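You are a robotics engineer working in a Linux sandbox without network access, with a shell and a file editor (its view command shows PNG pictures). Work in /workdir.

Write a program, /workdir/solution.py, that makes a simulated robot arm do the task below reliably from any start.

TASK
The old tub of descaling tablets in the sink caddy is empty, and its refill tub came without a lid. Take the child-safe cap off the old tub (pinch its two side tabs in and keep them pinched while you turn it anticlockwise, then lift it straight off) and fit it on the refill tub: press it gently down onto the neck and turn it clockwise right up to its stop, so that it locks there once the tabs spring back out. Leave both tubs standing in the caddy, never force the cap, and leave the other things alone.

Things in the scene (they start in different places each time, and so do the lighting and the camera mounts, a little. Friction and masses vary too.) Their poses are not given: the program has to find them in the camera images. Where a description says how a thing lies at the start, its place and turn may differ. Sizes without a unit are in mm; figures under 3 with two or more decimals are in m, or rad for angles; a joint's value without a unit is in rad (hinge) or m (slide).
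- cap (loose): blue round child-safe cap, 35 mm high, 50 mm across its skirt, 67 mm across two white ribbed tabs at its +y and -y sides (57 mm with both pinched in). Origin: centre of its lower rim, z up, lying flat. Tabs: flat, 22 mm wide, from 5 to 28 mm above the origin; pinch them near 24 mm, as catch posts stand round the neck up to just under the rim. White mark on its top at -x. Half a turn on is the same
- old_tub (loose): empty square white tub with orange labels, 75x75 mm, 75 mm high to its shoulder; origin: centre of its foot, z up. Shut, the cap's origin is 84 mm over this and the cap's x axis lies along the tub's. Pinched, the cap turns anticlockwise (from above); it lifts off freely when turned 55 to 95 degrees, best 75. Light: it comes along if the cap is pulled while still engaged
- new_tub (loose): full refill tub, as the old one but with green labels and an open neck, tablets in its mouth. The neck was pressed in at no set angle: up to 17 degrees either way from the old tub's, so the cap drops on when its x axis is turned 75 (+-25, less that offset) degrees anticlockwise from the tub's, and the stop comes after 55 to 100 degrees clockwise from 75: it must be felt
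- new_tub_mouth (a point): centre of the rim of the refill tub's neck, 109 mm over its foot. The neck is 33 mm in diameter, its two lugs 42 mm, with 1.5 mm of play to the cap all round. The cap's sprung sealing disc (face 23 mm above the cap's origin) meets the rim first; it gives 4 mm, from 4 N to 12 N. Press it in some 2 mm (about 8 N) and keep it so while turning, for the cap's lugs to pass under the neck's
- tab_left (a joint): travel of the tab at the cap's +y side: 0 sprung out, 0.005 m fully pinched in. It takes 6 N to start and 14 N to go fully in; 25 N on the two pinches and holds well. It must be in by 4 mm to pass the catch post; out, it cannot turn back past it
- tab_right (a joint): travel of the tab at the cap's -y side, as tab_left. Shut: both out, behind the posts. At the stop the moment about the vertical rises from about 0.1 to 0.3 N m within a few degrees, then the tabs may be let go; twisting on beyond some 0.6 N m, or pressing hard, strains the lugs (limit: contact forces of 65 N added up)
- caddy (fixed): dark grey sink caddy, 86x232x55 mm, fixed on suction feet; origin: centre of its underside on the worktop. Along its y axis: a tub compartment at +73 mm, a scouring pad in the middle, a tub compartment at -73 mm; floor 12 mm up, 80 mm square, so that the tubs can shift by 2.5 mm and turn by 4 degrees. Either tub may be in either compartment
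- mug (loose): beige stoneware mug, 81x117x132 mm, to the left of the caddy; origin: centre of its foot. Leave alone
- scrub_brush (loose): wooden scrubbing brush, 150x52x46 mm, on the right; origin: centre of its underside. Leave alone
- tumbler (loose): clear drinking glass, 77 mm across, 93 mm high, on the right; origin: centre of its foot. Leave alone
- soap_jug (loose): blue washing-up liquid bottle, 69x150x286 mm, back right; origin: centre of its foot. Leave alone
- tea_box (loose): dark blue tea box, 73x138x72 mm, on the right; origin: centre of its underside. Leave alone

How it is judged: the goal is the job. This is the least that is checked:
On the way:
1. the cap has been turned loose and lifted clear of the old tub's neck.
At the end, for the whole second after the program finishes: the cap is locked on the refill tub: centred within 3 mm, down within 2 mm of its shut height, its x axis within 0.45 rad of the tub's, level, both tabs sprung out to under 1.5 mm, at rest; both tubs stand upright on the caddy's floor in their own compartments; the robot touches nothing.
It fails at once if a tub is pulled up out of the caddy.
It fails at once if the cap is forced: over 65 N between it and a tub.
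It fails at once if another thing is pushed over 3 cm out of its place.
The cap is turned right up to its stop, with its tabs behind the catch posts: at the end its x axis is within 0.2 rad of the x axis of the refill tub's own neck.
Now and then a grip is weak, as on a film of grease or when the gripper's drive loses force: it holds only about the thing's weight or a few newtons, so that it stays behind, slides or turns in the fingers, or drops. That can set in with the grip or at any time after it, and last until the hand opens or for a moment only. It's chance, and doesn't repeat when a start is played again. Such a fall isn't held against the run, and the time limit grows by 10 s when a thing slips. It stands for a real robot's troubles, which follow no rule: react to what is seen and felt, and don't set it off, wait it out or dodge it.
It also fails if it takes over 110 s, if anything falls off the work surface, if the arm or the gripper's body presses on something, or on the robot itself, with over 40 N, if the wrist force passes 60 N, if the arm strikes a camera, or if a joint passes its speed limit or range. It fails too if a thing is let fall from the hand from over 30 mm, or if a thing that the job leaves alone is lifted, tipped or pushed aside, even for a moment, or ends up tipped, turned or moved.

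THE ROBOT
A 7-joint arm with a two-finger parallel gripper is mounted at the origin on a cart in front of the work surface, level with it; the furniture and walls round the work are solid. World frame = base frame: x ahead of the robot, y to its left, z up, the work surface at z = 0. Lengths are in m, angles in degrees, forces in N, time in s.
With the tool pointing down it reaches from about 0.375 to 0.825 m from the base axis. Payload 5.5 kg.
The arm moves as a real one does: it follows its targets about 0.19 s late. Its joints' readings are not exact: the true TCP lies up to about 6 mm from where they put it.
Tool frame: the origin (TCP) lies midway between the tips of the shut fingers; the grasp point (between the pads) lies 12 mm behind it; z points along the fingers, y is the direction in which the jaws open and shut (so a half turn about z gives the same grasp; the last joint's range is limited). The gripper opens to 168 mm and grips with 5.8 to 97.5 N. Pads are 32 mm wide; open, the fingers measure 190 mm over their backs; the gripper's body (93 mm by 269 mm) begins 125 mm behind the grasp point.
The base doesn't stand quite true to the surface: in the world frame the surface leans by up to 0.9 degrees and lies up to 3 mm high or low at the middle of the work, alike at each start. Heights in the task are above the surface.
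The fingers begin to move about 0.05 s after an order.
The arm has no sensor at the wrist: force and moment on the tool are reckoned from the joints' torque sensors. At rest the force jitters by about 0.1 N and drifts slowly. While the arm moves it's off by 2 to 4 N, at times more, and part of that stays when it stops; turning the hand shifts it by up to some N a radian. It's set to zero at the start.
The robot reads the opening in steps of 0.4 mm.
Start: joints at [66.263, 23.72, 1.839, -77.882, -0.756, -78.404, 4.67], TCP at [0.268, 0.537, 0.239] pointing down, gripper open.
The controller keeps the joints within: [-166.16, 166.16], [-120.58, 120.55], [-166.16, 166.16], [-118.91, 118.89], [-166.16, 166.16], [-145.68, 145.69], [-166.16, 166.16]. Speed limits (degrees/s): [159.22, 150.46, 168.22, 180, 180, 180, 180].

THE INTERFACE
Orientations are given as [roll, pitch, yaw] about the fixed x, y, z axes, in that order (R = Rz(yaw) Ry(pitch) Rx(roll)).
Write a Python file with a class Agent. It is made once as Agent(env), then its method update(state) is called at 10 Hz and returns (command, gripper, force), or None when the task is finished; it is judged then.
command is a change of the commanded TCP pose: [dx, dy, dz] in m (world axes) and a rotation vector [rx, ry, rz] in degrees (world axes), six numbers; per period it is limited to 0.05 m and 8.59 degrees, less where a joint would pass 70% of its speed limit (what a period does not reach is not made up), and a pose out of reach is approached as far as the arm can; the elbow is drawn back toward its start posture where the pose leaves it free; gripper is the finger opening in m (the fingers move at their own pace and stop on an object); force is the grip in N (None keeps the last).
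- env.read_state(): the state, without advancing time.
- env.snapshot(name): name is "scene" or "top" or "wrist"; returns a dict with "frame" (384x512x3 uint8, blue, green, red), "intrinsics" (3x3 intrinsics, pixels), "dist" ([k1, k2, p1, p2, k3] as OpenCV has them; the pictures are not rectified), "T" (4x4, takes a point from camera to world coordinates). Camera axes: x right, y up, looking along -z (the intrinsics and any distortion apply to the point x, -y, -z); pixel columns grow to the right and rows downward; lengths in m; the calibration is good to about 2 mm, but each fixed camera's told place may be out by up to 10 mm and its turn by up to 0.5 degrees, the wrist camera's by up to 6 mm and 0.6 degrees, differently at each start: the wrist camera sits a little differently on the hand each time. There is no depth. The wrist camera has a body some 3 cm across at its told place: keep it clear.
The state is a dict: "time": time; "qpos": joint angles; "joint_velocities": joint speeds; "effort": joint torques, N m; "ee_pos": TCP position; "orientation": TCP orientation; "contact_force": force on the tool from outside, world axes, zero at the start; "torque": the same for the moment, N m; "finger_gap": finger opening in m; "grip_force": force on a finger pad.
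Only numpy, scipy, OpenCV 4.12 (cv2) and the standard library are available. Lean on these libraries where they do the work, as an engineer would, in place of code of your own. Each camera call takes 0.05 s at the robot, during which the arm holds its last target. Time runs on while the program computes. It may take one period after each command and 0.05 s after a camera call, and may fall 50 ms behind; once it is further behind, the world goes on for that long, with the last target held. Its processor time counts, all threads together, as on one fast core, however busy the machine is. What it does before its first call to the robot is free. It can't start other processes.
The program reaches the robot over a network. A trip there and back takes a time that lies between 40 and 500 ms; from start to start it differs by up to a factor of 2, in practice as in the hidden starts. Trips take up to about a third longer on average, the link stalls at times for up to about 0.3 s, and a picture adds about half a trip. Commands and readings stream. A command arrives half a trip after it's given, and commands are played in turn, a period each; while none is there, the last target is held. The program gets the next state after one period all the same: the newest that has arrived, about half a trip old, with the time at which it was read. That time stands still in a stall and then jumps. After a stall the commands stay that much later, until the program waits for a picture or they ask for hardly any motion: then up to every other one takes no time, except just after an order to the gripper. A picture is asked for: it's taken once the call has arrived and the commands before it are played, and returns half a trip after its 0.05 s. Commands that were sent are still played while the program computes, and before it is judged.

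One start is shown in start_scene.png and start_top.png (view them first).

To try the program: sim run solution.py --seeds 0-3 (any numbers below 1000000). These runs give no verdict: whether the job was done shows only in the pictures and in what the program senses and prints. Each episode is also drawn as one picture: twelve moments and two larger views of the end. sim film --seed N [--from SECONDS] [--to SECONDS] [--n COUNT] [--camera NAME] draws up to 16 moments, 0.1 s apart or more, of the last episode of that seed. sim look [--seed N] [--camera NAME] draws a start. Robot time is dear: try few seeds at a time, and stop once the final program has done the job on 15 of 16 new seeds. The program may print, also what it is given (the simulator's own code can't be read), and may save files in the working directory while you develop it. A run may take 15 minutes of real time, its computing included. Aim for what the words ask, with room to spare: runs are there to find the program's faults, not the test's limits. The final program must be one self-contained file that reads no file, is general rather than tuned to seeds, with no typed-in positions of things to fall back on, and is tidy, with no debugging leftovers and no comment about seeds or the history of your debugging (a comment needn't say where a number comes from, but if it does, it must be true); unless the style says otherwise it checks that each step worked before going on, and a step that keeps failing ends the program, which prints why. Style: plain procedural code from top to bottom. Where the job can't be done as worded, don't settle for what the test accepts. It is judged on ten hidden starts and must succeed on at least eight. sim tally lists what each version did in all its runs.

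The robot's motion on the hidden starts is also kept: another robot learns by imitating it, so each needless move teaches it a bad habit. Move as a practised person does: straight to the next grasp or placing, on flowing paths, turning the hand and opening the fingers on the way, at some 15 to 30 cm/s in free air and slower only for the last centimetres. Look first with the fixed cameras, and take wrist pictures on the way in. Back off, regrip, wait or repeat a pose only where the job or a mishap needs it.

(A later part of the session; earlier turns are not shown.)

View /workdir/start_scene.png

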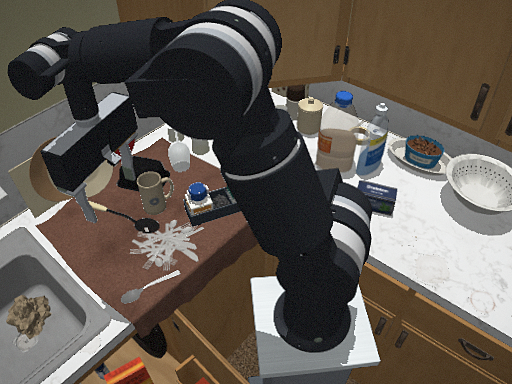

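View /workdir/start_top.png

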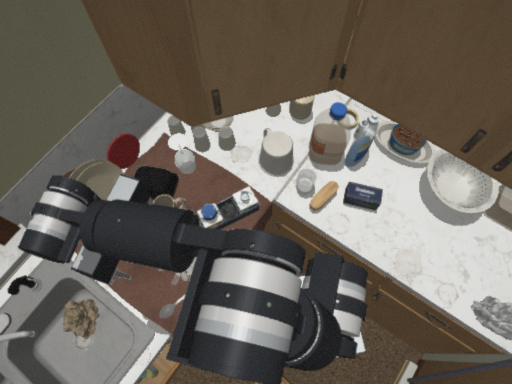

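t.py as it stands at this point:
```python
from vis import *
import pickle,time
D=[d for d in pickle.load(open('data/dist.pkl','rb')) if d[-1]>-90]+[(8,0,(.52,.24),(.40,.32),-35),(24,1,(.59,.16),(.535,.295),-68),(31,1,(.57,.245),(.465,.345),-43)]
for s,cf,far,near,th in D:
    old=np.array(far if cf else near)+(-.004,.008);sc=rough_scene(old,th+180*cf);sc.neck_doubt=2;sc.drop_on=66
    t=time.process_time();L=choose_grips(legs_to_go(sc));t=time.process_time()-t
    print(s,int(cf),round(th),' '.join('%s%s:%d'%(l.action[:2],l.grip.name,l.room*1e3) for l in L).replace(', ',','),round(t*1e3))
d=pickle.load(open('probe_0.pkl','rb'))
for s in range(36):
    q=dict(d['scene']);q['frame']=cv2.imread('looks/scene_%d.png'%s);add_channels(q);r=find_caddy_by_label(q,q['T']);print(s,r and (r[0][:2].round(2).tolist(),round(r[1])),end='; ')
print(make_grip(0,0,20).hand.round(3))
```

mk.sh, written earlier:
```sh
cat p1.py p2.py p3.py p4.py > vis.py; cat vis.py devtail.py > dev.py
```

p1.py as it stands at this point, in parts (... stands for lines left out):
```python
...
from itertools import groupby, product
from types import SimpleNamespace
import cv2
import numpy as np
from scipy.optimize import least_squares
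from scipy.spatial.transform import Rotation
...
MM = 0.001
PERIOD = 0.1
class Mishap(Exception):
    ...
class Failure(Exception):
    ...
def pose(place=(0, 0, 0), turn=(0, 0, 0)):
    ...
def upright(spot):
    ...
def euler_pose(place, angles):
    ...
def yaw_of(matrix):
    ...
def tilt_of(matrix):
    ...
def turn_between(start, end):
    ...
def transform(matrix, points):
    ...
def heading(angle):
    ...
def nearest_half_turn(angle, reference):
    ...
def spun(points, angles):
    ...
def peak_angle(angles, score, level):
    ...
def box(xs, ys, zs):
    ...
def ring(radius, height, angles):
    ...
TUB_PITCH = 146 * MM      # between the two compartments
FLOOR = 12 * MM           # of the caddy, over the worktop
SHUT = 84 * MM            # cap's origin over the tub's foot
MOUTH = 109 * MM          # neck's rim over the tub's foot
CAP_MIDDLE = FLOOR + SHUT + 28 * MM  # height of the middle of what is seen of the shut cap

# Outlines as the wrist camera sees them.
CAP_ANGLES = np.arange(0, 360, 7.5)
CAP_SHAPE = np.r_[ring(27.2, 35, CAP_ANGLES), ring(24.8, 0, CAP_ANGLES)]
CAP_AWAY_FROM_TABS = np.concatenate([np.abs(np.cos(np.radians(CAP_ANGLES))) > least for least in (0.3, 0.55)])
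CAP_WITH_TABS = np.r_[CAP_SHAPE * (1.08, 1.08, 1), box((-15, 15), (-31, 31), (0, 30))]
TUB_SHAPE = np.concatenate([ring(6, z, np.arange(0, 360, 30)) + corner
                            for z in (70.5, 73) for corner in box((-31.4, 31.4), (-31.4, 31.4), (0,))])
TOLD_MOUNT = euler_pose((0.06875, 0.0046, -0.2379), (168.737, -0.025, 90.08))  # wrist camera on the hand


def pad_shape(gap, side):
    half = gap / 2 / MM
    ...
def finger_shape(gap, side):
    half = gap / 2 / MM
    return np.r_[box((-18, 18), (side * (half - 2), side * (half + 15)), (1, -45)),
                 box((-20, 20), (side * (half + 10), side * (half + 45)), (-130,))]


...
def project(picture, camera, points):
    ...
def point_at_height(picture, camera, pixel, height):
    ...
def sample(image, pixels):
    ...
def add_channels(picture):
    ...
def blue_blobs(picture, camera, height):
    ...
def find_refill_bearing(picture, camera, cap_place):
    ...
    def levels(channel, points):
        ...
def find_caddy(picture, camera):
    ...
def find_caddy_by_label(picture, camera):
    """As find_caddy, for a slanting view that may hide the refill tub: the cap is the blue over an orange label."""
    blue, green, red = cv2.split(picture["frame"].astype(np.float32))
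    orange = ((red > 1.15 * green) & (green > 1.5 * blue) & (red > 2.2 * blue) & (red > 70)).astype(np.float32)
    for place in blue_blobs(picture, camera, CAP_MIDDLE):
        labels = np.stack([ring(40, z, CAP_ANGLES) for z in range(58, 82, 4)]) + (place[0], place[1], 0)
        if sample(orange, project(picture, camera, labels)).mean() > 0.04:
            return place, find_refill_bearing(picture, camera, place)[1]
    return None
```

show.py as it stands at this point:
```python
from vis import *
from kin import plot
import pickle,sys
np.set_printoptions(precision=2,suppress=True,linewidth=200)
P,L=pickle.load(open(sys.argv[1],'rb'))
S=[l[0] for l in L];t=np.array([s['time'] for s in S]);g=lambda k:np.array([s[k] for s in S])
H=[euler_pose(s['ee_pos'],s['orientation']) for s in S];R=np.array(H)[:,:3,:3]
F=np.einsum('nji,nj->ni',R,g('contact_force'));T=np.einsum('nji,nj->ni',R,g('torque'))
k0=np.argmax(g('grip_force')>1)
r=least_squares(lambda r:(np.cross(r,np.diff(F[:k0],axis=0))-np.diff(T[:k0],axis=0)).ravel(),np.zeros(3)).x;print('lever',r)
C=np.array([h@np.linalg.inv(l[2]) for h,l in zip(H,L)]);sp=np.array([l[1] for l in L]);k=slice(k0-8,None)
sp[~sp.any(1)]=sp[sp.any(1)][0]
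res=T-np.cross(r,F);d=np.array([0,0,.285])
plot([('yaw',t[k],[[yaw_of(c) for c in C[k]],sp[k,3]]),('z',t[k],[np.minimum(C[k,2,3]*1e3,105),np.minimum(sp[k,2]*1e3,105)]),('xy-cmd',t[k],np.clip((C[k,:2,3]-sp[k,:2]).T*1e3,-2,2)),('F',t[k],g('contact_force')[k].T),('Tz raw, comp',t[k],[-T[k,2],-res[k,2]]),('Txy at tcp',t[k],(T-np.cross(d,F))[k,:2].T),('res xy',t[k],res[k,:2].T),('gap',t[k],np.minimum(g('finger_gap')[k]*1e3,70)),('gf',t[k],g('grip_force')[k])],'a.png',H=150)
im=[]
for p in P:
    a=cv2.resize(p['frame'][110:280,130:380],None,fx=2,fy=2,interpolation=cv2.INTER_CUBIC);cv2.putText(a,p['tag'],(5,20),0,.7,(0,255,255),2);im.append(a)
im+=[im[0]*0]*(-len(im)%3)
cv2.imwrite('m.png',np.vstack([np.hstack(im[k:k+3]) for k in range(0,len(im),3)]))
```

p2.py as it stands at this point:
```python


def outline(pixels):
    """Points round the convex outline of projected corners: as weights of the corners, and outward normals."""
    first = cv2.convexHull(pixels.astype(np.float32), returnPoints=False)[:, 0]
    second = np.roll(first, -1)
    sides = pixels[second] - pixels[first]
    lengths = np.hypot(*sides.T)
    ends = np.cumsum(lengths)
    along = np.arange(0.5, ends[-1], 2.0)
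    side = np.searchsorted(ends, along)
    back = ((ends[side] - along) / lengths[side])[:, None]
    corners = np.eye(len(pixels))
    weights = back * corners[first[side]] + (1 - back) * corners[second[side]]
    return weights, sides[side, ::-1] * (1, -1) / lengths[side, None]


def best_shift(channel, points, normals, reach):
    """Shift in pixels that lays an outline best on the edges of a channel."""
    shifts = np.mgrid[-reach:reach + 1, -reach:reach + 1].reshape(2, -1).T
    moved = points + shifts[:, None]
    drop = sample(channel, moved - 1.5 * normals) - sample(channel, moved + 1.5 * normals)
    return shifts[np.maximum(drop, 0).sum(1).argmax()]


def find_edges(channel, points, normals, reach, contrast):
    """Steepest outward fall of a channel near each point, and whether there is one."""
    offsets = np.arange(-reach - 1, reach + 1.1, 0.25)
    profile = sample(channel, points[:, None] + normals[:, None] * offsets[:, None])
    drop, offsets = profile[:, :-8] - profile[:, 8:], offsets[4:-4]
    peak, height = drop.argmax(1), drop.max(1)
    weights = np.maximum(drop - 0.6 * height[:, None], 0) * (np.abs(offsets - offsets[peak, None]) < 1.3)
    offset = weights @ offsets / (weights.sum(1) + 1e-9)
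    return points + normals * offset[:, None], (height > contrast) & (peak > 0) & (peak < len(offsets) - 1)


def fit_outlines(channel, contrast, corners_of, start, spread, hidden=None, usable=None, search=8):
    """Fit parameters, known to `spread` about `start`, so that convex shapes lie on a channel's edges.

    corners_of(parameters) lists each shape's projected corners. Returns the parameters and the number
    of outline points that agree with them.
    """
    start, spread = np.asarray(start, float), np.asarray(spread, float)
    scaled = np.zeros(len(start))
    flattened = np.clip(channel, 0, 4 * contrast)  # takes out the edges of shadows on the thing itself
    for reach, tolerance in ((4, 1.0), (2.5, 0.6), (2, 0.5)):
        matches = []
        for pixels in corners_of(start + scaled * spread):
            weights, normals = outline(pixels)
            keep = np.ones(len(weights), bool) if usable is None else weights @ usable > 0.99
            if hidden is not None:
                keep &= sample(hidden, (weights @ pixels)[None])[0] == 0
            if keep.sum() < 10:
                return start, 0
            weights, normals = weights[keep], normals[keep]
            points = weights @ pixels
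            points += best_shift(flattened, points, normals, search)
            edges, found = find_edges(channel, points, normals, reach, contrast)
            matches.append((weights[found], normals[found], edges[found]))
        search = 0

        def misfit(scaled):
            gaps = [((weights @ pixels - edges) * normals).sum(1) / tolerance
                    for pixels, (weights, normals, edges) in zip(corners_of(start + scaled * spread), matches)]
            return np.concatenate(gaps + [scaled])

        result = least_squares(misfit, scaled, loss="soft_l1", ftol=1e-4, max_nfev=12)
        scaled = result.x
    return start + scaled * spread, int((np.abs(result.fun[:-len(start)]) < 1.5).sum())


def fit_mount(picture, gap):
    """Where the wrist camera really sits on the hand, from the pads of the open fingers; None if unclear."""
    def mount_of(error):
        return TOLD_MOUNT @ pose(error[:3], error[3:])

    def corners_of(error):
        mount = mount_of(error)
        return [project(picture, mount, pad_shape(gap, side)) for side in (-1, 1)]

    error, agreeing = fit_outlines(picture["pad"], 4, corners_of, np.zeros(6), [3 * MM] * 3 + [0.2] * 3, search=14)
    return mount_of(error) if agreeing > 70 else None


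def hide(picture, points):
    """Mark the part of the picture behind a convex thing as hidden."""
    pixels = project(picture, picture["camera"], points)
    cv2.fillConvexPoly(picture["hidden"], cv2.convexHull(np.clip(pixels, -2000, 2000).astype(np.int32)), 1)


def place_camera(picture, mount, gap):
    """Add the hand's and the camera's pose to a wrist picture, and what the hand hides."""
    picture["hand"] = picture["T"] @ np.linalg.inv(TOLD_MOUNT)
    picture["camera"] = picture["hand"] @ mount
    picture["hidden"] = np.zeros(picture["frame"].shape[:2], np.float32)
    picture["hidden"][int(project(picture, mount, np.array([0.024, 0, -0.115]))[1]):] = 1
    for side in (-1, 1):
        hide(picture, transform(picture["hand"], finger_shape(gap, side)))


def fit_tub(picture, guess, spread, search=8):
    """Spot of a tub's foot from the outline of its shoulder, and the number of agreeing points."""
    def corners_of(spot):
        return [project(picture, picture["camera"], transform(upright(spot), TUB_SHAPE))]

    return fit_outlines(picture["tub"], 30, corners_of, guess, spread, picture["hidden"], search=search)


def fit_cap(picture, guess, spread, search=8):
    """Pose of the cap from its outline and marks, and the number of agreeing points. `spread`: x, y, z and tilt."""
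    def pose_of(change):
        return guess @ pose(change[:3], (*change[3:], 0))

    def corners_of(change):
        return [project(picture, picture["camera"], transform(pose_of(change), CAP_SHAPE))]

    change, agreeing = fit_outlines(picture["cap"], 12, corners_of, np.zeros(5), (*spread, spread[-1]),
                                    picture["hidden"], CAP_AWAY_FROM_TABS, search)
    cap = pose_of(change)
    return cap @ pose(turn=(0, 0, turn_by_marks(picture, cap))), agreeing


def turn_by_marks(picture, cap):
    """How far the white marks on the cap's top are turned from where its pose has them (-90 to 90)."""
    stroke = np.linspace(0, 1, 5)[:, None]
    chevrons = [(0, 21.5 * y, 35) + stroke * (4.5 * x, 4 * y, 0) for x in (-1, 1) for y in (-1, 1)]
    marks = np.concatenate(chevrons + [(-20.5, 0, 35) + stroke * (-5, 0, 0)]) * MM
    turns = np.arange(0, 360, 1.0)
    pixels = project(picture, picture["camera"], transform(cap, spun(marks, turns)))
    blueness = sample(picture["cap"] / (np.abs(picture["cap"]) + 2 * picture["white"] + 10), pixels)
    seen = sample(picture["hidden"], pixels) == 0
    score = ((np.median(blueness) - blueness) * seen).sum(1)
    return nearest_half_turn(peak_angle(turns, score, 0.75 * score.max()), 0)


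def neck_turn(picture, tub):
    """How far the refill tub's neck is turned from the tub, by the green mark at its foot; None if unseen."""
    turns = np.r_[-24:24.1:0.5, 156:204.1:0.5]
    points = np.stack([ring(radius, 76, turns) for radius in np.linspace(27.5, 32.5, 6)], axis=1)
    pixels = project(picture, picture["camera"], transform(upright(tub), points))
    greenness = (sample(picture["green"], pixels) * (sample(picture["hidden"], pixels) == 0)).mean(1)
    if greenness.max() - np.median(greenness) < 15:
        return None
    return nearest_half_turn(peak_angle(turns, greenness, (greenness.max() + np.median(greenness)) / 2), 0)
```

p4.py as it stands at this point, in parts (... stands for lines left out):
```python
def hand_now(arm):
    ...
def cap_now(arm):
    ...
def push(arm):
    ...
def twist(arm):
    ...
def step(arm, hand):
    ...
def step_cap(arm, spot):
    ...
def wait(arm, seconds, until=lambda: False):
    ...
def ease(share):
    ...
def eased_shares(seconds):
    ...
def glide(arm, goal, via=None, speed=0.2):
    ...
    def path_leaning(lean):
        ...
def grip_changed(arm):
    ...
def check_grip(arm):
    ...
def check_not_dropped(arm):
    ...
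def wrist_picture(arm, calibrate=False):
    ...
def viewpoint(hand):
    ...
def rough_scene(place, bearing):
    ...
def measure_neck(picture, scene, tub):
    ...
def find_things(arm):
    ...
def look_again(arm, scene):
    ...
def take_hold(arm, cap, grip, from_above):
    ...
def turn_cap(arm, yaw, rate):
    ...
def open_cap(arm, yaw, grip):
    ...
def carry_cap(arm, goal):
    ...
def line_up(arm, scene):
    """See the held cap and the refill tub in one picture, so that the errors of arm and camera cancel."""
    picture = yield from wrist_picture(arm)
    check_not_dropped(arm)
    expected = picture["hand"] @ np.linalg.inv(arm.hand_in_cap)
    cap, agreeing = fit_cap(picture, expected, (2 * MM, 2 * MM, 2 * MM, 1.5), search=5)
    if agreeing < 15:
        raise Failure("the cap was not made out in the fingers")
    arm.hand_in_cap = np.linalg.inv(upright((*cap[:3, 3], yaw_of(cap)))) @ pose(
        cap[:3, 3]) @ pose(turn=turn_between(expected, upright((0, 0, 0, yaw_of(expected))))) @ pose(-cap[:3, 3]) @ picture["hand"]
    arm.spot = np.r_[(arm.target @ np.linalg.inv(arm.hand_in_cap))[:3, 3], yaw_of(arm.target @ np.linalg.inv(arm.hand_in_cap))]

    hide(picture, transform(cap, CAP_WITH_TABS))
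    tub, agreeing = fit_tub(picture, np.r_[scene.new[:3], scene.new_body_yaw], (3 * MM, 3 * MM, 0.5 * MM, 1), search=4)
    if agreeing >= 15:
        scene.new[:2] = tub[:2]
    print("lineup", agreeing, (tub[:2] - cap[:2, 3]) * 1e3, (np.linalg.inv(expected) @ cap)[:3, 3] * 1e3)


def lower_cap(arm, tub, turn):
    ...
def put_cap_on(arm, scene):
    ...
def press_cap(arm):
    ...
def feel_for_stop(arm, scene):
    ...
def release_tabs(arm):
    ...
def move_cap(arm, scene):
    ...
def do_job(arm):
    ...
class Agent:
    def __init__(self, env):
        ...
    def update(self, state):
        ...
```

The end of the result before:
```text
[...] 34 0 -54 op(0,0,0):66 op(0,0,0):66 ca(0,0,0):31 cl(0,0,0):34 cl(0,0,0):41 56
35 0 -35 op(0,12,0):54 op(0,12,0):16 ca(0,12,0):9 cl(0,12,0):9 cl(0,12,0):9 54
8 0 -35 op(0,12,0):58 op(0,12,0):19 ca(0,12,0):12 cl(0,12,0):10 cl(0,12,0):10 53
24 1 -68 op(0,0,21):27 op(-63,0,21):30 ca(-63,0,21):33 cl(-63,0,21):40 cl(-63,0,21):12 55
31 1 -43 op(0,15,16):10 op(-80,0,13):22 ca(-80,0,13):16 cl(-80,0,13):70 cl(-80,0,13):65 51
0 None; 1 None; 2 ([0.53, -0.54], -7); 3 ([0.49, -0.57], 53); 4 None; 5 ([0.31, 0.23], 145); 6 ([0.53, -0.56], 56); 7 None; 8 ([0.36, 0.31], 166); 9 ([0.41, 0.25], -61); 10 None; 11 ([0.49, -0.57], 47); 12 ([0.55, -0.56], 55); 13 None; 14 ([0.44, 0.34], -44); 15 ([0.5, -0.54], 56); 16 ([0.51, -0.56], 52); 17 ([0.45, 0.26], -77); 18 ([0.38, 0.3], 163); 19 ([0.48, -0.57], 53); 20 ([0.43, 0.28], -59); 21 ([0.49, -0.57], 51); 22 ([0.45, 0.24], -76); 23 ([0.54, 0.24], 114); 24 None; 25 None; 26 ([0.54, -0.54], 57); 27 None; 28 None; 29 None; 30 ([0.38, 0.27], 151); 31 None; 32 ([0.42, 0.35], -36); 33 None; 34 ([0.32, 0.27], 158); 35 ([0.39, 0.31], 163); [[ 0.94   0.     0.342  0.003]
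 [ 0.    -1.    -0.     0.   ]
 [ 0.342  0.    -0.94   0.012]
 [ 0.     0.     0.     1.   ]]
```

```bash
cd /workdir; python3 - <<'E'
s=open('p1.py').read()
s=s.replace('''        if sample(orange, project(picture, camera, labels)).mean() > 0.04:
''','''        shoulder = ring(33, 87, CAP_ANGLES)[None] + (place[0], place[1], 0)
        if (sample(orange, project(picture, camera, labels)).mean() > 0.04
                and (sample(picture["white"], project(picture, camera, shoulder)) > 110).mean() > 0.35):
''')
open('p1.py','w').write(s)
s=open('show.py').read()
s=s.replace("P,L=pickle.load(open(sys.argv[1],'rb'))","from load import load\nP,L=load(sys.argv[1])").replace("for p in P:","for p in P[1:]:").replace("[110:280,130:380]","[90:280,100:400]")
open('show.py','w').write(s)
E
cat > load.py <<'E'
import pickle
def load(n):
    f=open('runs/%s.pkl'%n,'rb');P=[];L=[]
    while 1:
        try:p,l=pickle.load(f)
        except EOFError:return P,L
        P+=p;L.append(l)
E
sh mk.sh; python3 t.py | tail -4 | head -1; sim run dev.py --seeds 26;  sim run dev.py --seeds 0;  sim run dev.py --seeds 17
```

```text
0 None; 1 None; 2 None; 3 None; 4 None; 5 ([0.31, 0.23], 145); 6 None; 7 None; 8 ([0.36, 0.31], 166); 9 ([0.41, 0.25], -61); 10 None; 11 ([0.4, 0.29], -51); 12 None; 13 None; 14 ([0.44, 0.34], -44); 15 ([0.39, 0.3], 161); 16 None; 17 ([0.45, 0.26], -77); 18 ([0.38, 0.3], 163); 19 ([0.4, 0.31], 164); 20 ([0.43, 0.28], -59); 21 ([0.36, 0.25], 146); 22 ([0.45, 0.24], -76); 23 ([0.54, 0.24], 114); 24 None; 25 None; 26 ([0.34, 0.28], 132); 27 None; 28 None; 29 None; 30 ([0.38, 0.27], 151); 31 None; 32 ([0.42, 0.35], -36); 33 None; 34 ([0.32, 0.27], 158); 35 ([0.39, 0.31], 163); [[ 0.94   0.     0.342  0.003]
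seed 26: ran (25.97 s)
  peaks (forces smoothed over 0.04 s; joint_speed as a share of its limit): {'wrist_N': 29.13, 'joint_speed': 0.29}
  printed:
    log 0
    plan [('open', (0, 0, 0), 62), ('open', (0, 0, 0), 62), ('carry', (0, 0, 0), 31), ('close', (0, 0, 0), 35), ('close', (0, 0, 0), 35)]
    lineup 60 [-1.1 -1.9] [-0.3 -0.1  0.1]
    stop -1.2908167701030138 0.16354654764914003
    tabs 0.064619 7.724447697401047 [np.float64(0.0), np.float64(0.02), np.float64(0.05), np.float64(0.03), np.float64(0.04), np.float64(0.1), np.float64(0.14), np.float64(0.1), np.float64(0.09), np.float64(0.12), np.float64(0.09), np.float64(0.06), np.float64(0.05), np.float64(0.09), np.float64(0.2), np.float64(0.2), np.float64(0.16), np.float64(0.21), np.float64(0.25), np.float64(0.25), np.float64(0.25), np.float64(0.29)]
    end -2.3789992137142804 [-0.2  0.5  1.7]
    done: the cap is locked on the refill tub
seed 26 drawn, picture: /workdir/pics/film_13_26.png
1 run
seed 0: ran (24.97 s)
  peaks (forces smoothed over 0.04 s; joint_speed as a share of its limit): {'wrist_N': 20.13, 'joint_speed': 0.39}
  printed:
    log 1
    plan [('open', (0, 20, 0), 13), ('open', (0, 20, 0), 8), ('carry', (0, 20, 0), 8), ('close', (0, 20, 0), 20), ('close', (0, 20, 0), 61)]
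    lineup 54 [2. 2.] [-0.2  1.4  0.8]
    stop -0.4460774954643014 0.22036528795933802
    tabs 0.069312 8.079495119127387 [np.float64(-0.07), np.float64(-0.09), np.float64(-0.1), np.float64(-0.1), np.float64(-0.09), np.float64(-0.09), np.float64(-0.09), np.float64(-0.1), np.float64(-0.09), np.float64(-0.09), np.float64(-0.09), np.float64(-0.08), np.float64(-0.05), np.float64(-0.01), np.float64(0.06), np.float64(0.14), np.float64(0.22), np.float64(0.28), np.float64(0.27), np.float64(0.2), np.float64(0.15), np.float64(0.16)]
    end -0.8578675160819103 [-1.1 -1.   0.4]
    done: the cap is locked on the refill tub
seed 0 drawn, picture: /workdir/pics/film_14_0.png
1 run
seed 17: ran (25.83 s)
  peaks (forces smoothed over 0.04 s; joint_speed as a share of its limit): {'wrist_N': 23.01, 'joint_speed': 0.31}
  printed:
    log 2
    plan [('open', (0, 6, 0), 26), ('open', (0, 6, 0), 25), ('carry', (-71, 0, 17), 27), ('close', (-71, 0, 17), 34), ('close', (-71, 0, 17), 19)]
    lineup 16 [-1.  -2.2] [ 0.2 -1.  -0.5]
    stop 1.5241387823201435 0.2568519678697911
    end 0.7498279009956974 [-1.2 -0.9  2.7]
    done: the cap is locked on the refill tub
seed 17 drawn, picture: /workdir/pics/film_15_17.png
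1 run
```

```bash
cd /workdir; python3 show.py 0; cp a.png a0.png; python3 show.py 1; cp m.png m1.png; python3 show.py 2; python3 -c "
import cv2,numpy as np
cv2.imwrite('m.png',np.vstack([cv2.imread('m1.png'),cv2.imread('m.png')]))"
```

View /workdir/m.png

View /workdir/a.png

View /workdir/a0.png

```text
lever [-0.16  0.09  0.05]
lever [ 0.01 -0.04  0.16]
lever [-0.05  0.16 -0.13]
```

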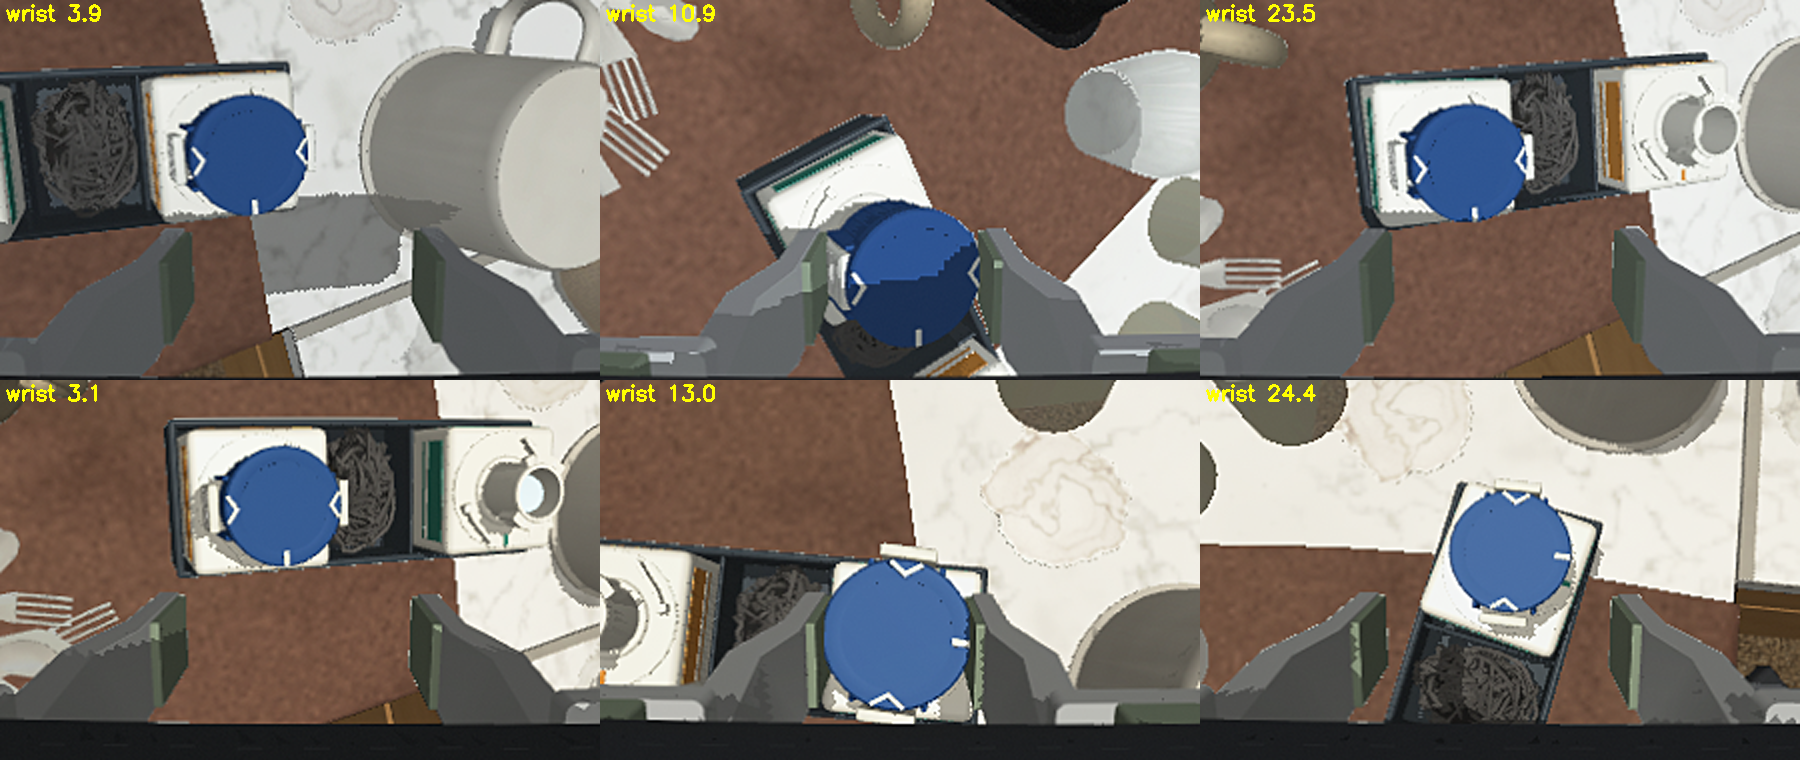

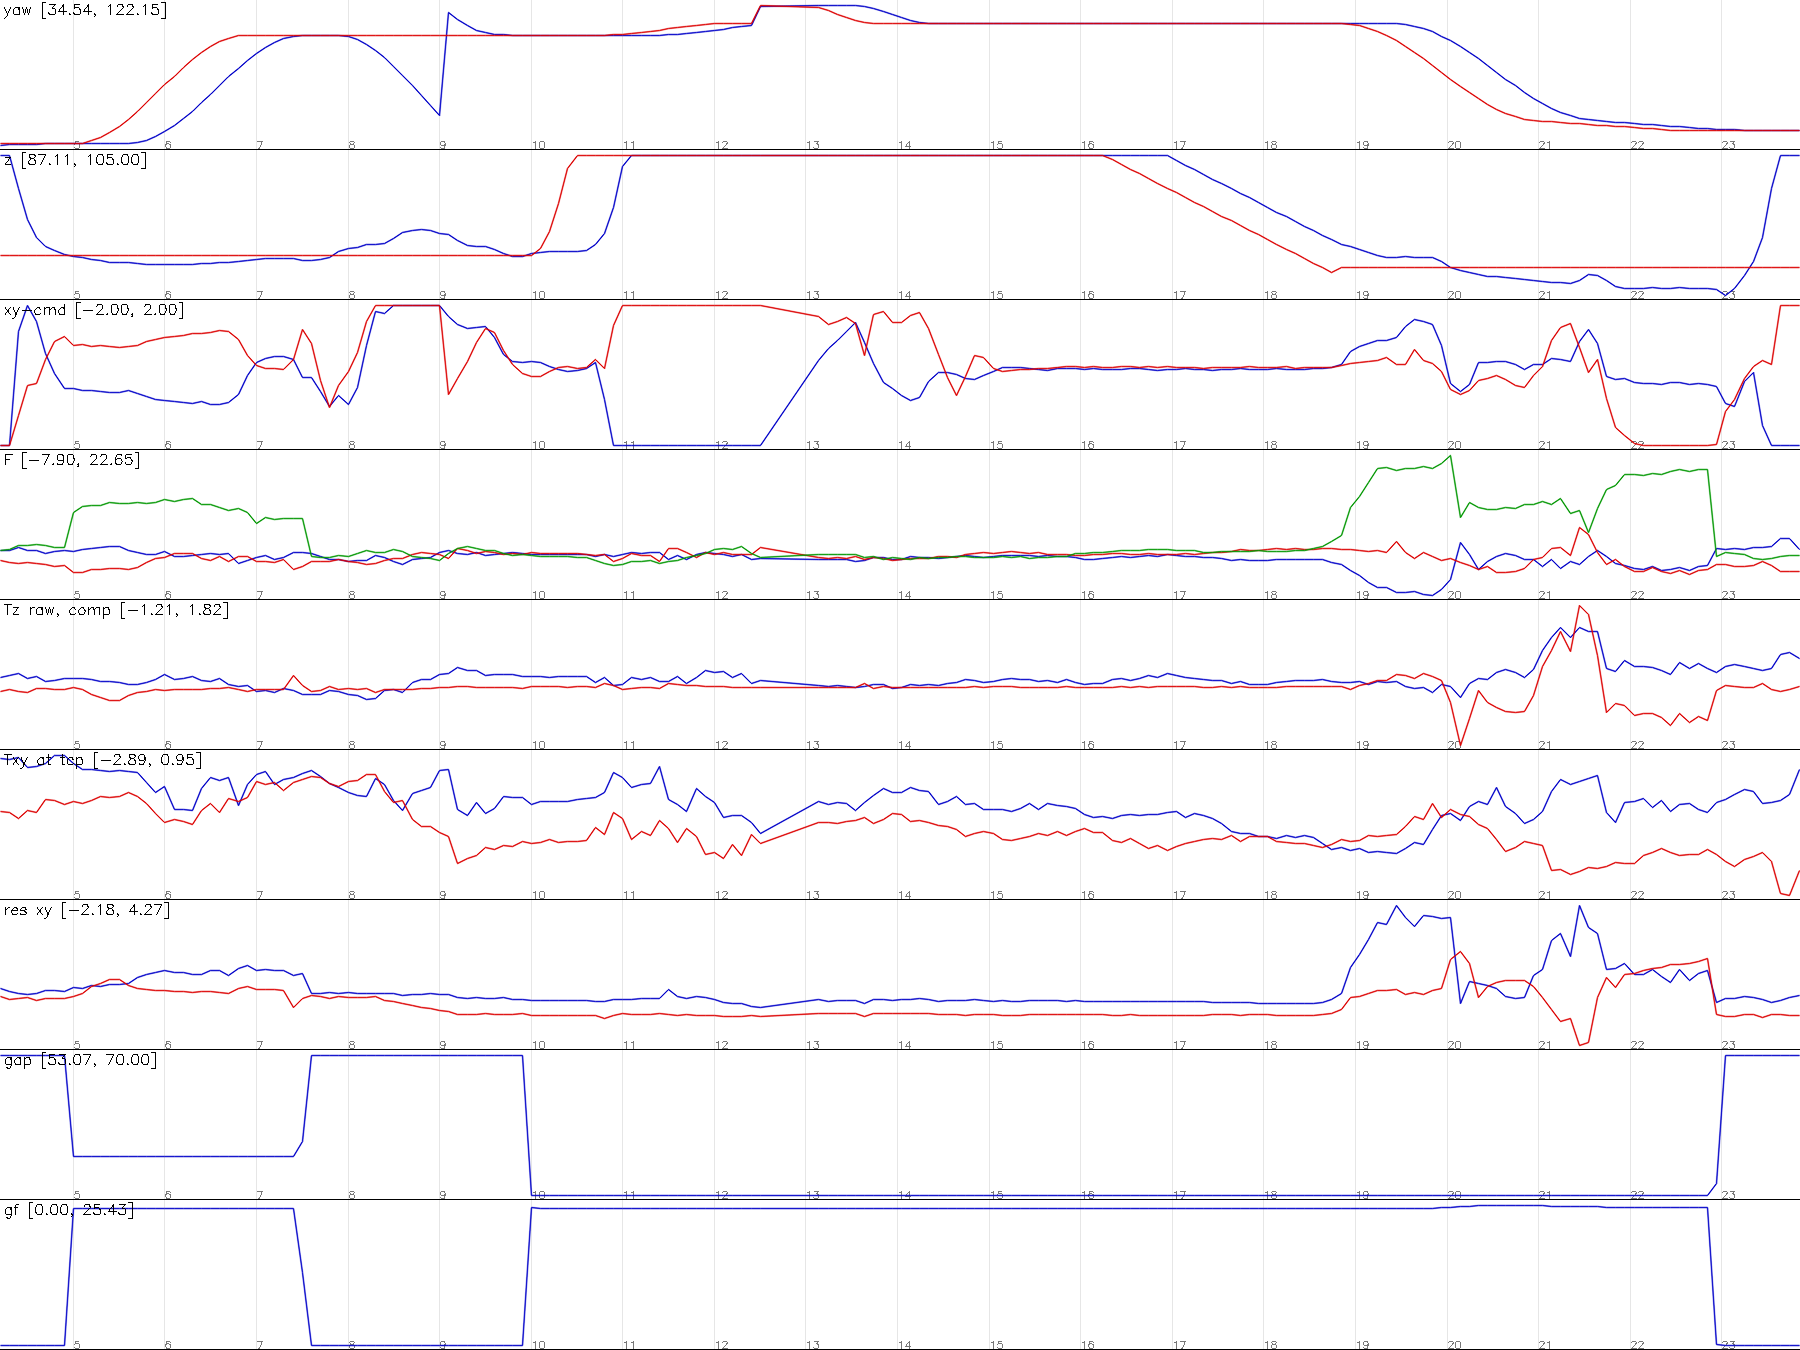

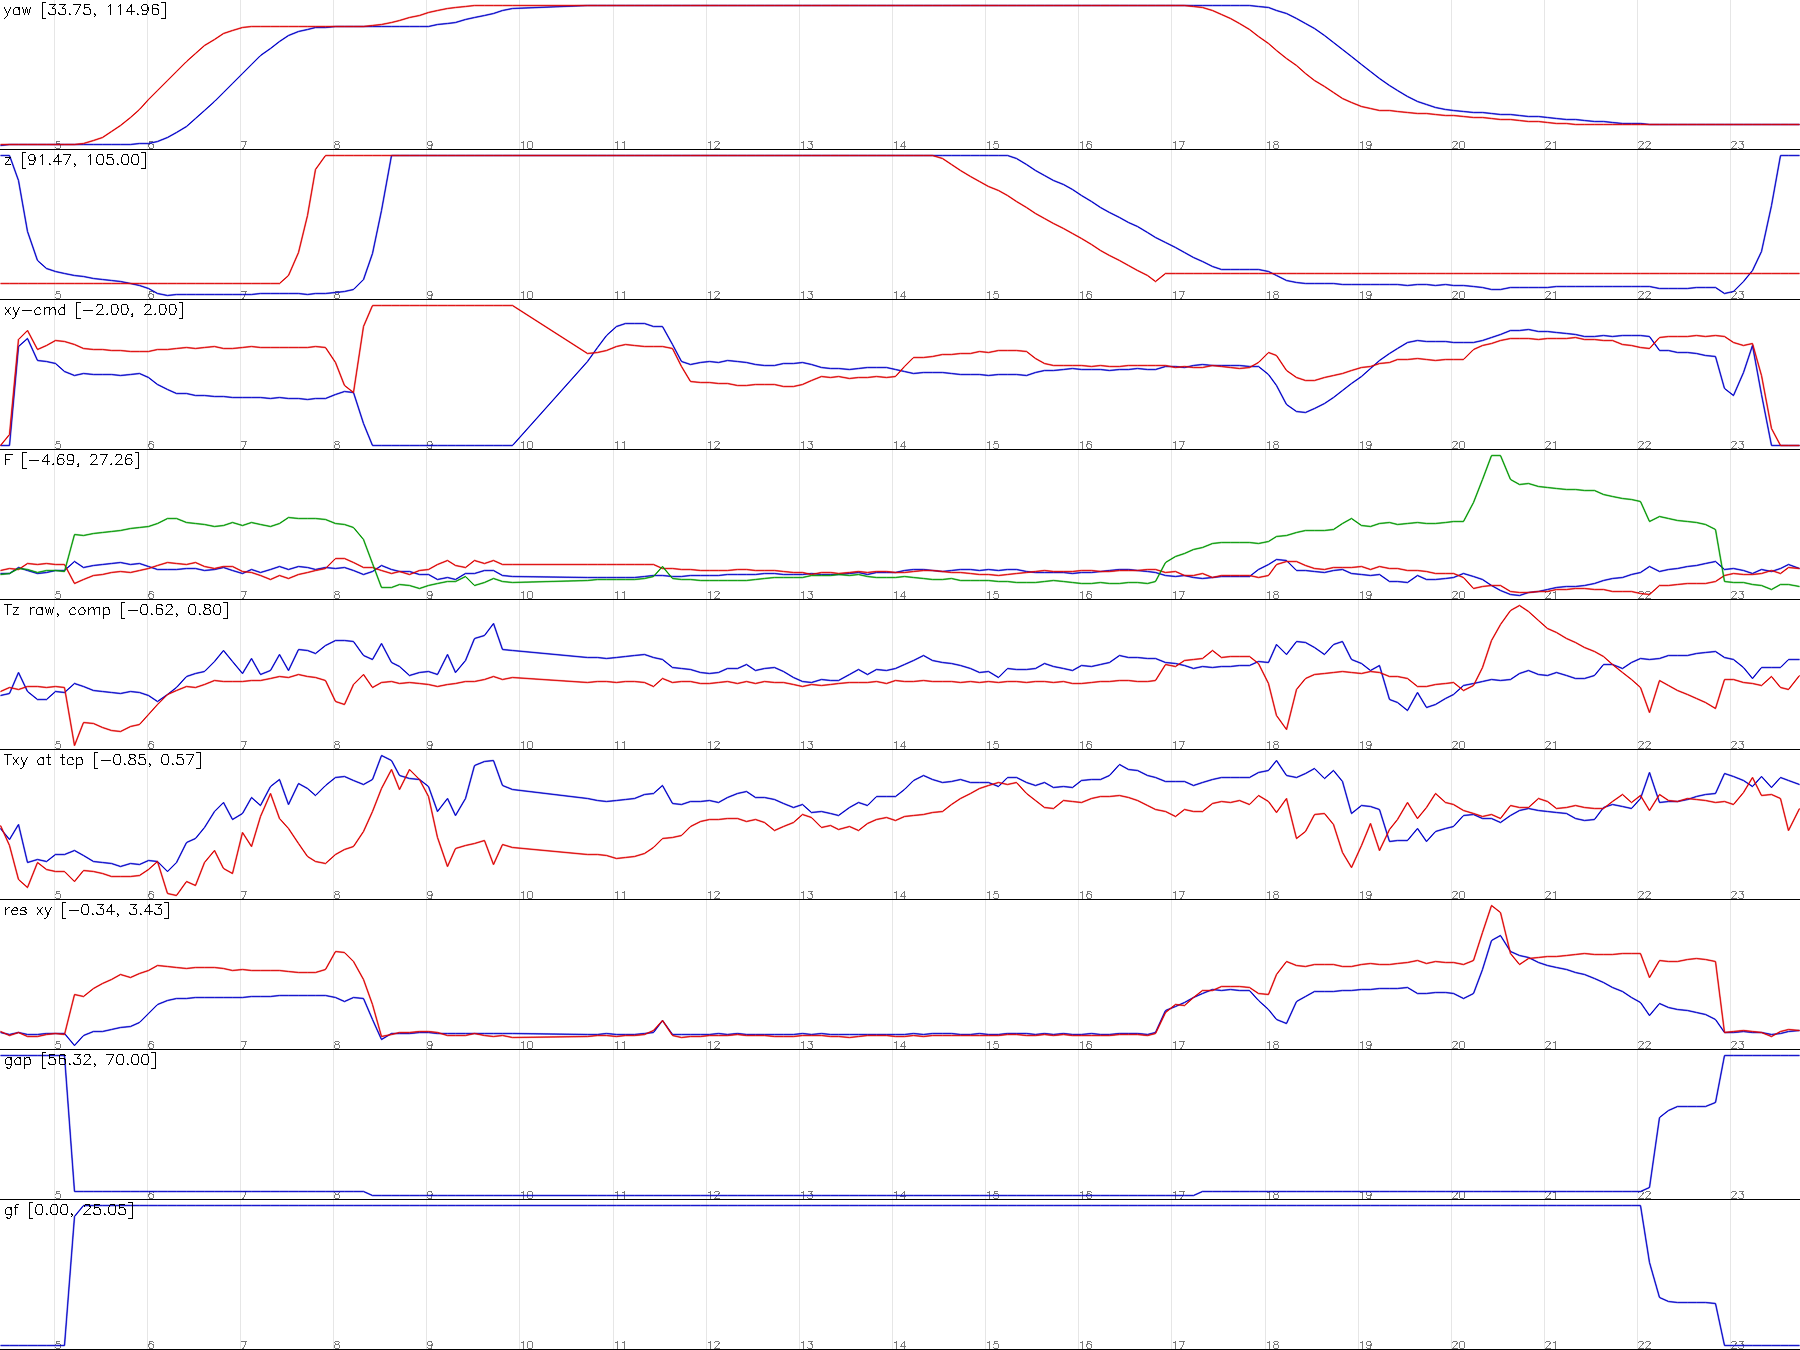

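```bash
cd /workdir; python3 - <<'E'
s=open('p1.py').read()
s=s.replace('''    return np.r_[box((-18, 18), (side * (half - 2), side * (half + 15)), (1, -45)),
                 box((-20, 20), (side * (half + 10), side * (half + 45)), (-130,))]''','''    return np.r_[box((-17, 17), (side * (half - 1), side * (half + 13)), (1, -45)),
                 box((-19, 19), (side * (half + 10), side * (half + 45)), (-130,))]''')
s=s.replace("CAP_WITH_TABS = np.r_[CAP_SHAPE * (1.08, 1.08, 1), box((-15, 15), (-31, 31), (0, 30))]\n","")
open('p1.py','w').write(s)
s=open('p2.py').read()
s=s.replace('''    picture["hidden"][int(project(picture, mount, np.array([0.024, 0, -0.115]))[1]):] = 1
    for side in (-1, 1):
''','''    picture["hidden"][int(project(picture, mount, np.array([0.031, 0, -0.156]))[1]):] = 1  # the gripper's body
    for side in (-1, 1):
        hide(picture, transform(picture["hand"], box((-24, 24), (side * (gap / 2 / MM + 30), side * 135), (-122, -140))))
''')
open('p2.py','w').write(s)
s=open('p4.py').read()
s=s.replace('''    hide(picture, transform(cap, CAP_WITH_TABS))
''','''    hide(picture, transform(cap, CAP_SHAPE * (1.05, 1.05, 1)))
    hide(picture, transform(cap, box((-12, 12), (-34.5, 34.5), (0, 29))))
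''')
open('p4.py','w').write(s)
E
cat > j3.py <<'E'

def peek(arm,scene,tub,tag):
    arm.gap=OPEN_GAP;yield from wait(arm,.4)
    p=yield from wrist_picture(arm);cap,n=fit_cap(p,upright(arm.spot),(.002,.002,.002,.5),search=4)
    print(tag,'released at',round(arm.spot[3]-tub[3],1),'->',round(yaw_of(cap)-tub[3],1),(cap[:3,3]-on_neck(tub,0)[:3])*1e3,n);return upright((*cap[:3,3],yaw_of(cap)))
def do_job(arm):
    scene=yield from find_things(arm);g=make_grip();cap=scene.cap;first=True
    for a in (14,22,32,44,68):
        yield from take_hold(arm,cap,g,first);first=False
        yield from turn_cap(arm,scene.old[3]+a,40);yield from wait(arm,.3)
        cap=yield from peek(arm,scene,scene.old,'old')
    g=make_grip(-90)
    yield from take_hold(arm,cap,g,False);print('gap',arm.held_gap)
    yield from carry_cap(arm,on_neck(scene.new,66,CARRY));yield from line_up(arm,scene);print(yaw_of(arm.hand_in_cap))
    for off in ((3,0),(0,-3),(-4.5,0),(0,4.5),(0,0)):
        t=scene.new+np.r_[np.array(off)*MM,0,0];t0=arm.state['time']
        ok=yield from lower_cap(arm,t,66);print(off,ok,round(t0,1),(cap_now(arm)[2,3]-scene.new[2]-SHUT)*1e3,arm.state['contact_force'])
        if off!=(0,0):
            yield from carry_cap(arm,on_neck(scene.new,66,CARRY));o=scene.new.copy();yield from line_up(arm,scene);print('  tub moved',(scene.new-o)[:2]*1e3)
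    yield from turn_cap(arm,scene.new[3]+30,30);yield from wait(arm,.3)
    cap=yield from peek(arm,scene,scene.new,'new')
E
sh mk.sh; cat vis.py j3.py devtail.py > probe.py; sim run probe.py --seeds 10; python3 show.py 3
```

View /workdir/a.png

```text
seed 10: ran (62.84 s)
  peaks (forces smoothed over 0.04 s; joint_speed as a share of its limit): {'wrist_N': 20.56, 'joint_speed': 0.34}
  printed:
    log 3
    old released at 14.0 -> 11.7 [-0.   0.5 -0.2] 70
    old released at 22.0 -> 20.4 [-0.3  1.5 -0.2] 72
    old released at 32.0 -> 30.5 [-0.8  1.3 -0.2] 71
    old released at 44.0 -> 42.9 [-0.7  1.6  0.8] 71
    old released at 68.0 -> 84.8 [-0.9  0.6  2.1] 70
    gap 0.053789
    lineup 61 [1.1 0.9] [-0.   0.6 -0.2]
    -90.20094713197166
    (3, 0) True 28.1 5.667543009667139 [-5.2  1.   7.4]
    lineup 60 [-0.3  1.4] [-0.  0. -0.]
      tub moved [ 0.1 -0. ]
    (0, -3) True 35.3 5.257067082648795 [-4.1  6.4 12.9]
    lineup 59 [-0.8  1.3] [-0.  0.  0.]
      tub moved [-0.  0.]
    (-4.5, 0) True 42.7 5.76878716614658 [ 5.1 -1.   9.9]
    lineup 61 [0.2 0.1] [-0.  -0.2  0.2]
      tub moved [0. 0.]
    (0, 4.5) False 50.0 26.363205321226005 [ 0.9  0.1 11.8]
    lineup 59 [-0.5 -2.4] [-0.   0.2 -0.1]
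      tub moved [0. 0.]
    (0, 0) True 53.5 5.874277449942331 [-0.3  0.6  7.7]
    new released at 30.0 -> 30.4 [-0.6  1.9  3. ] 74
seed 10 drawn, picture: /workdir/pics/film_16_10.png
1 run
lever [-0.1   0.12 -0.06]
```

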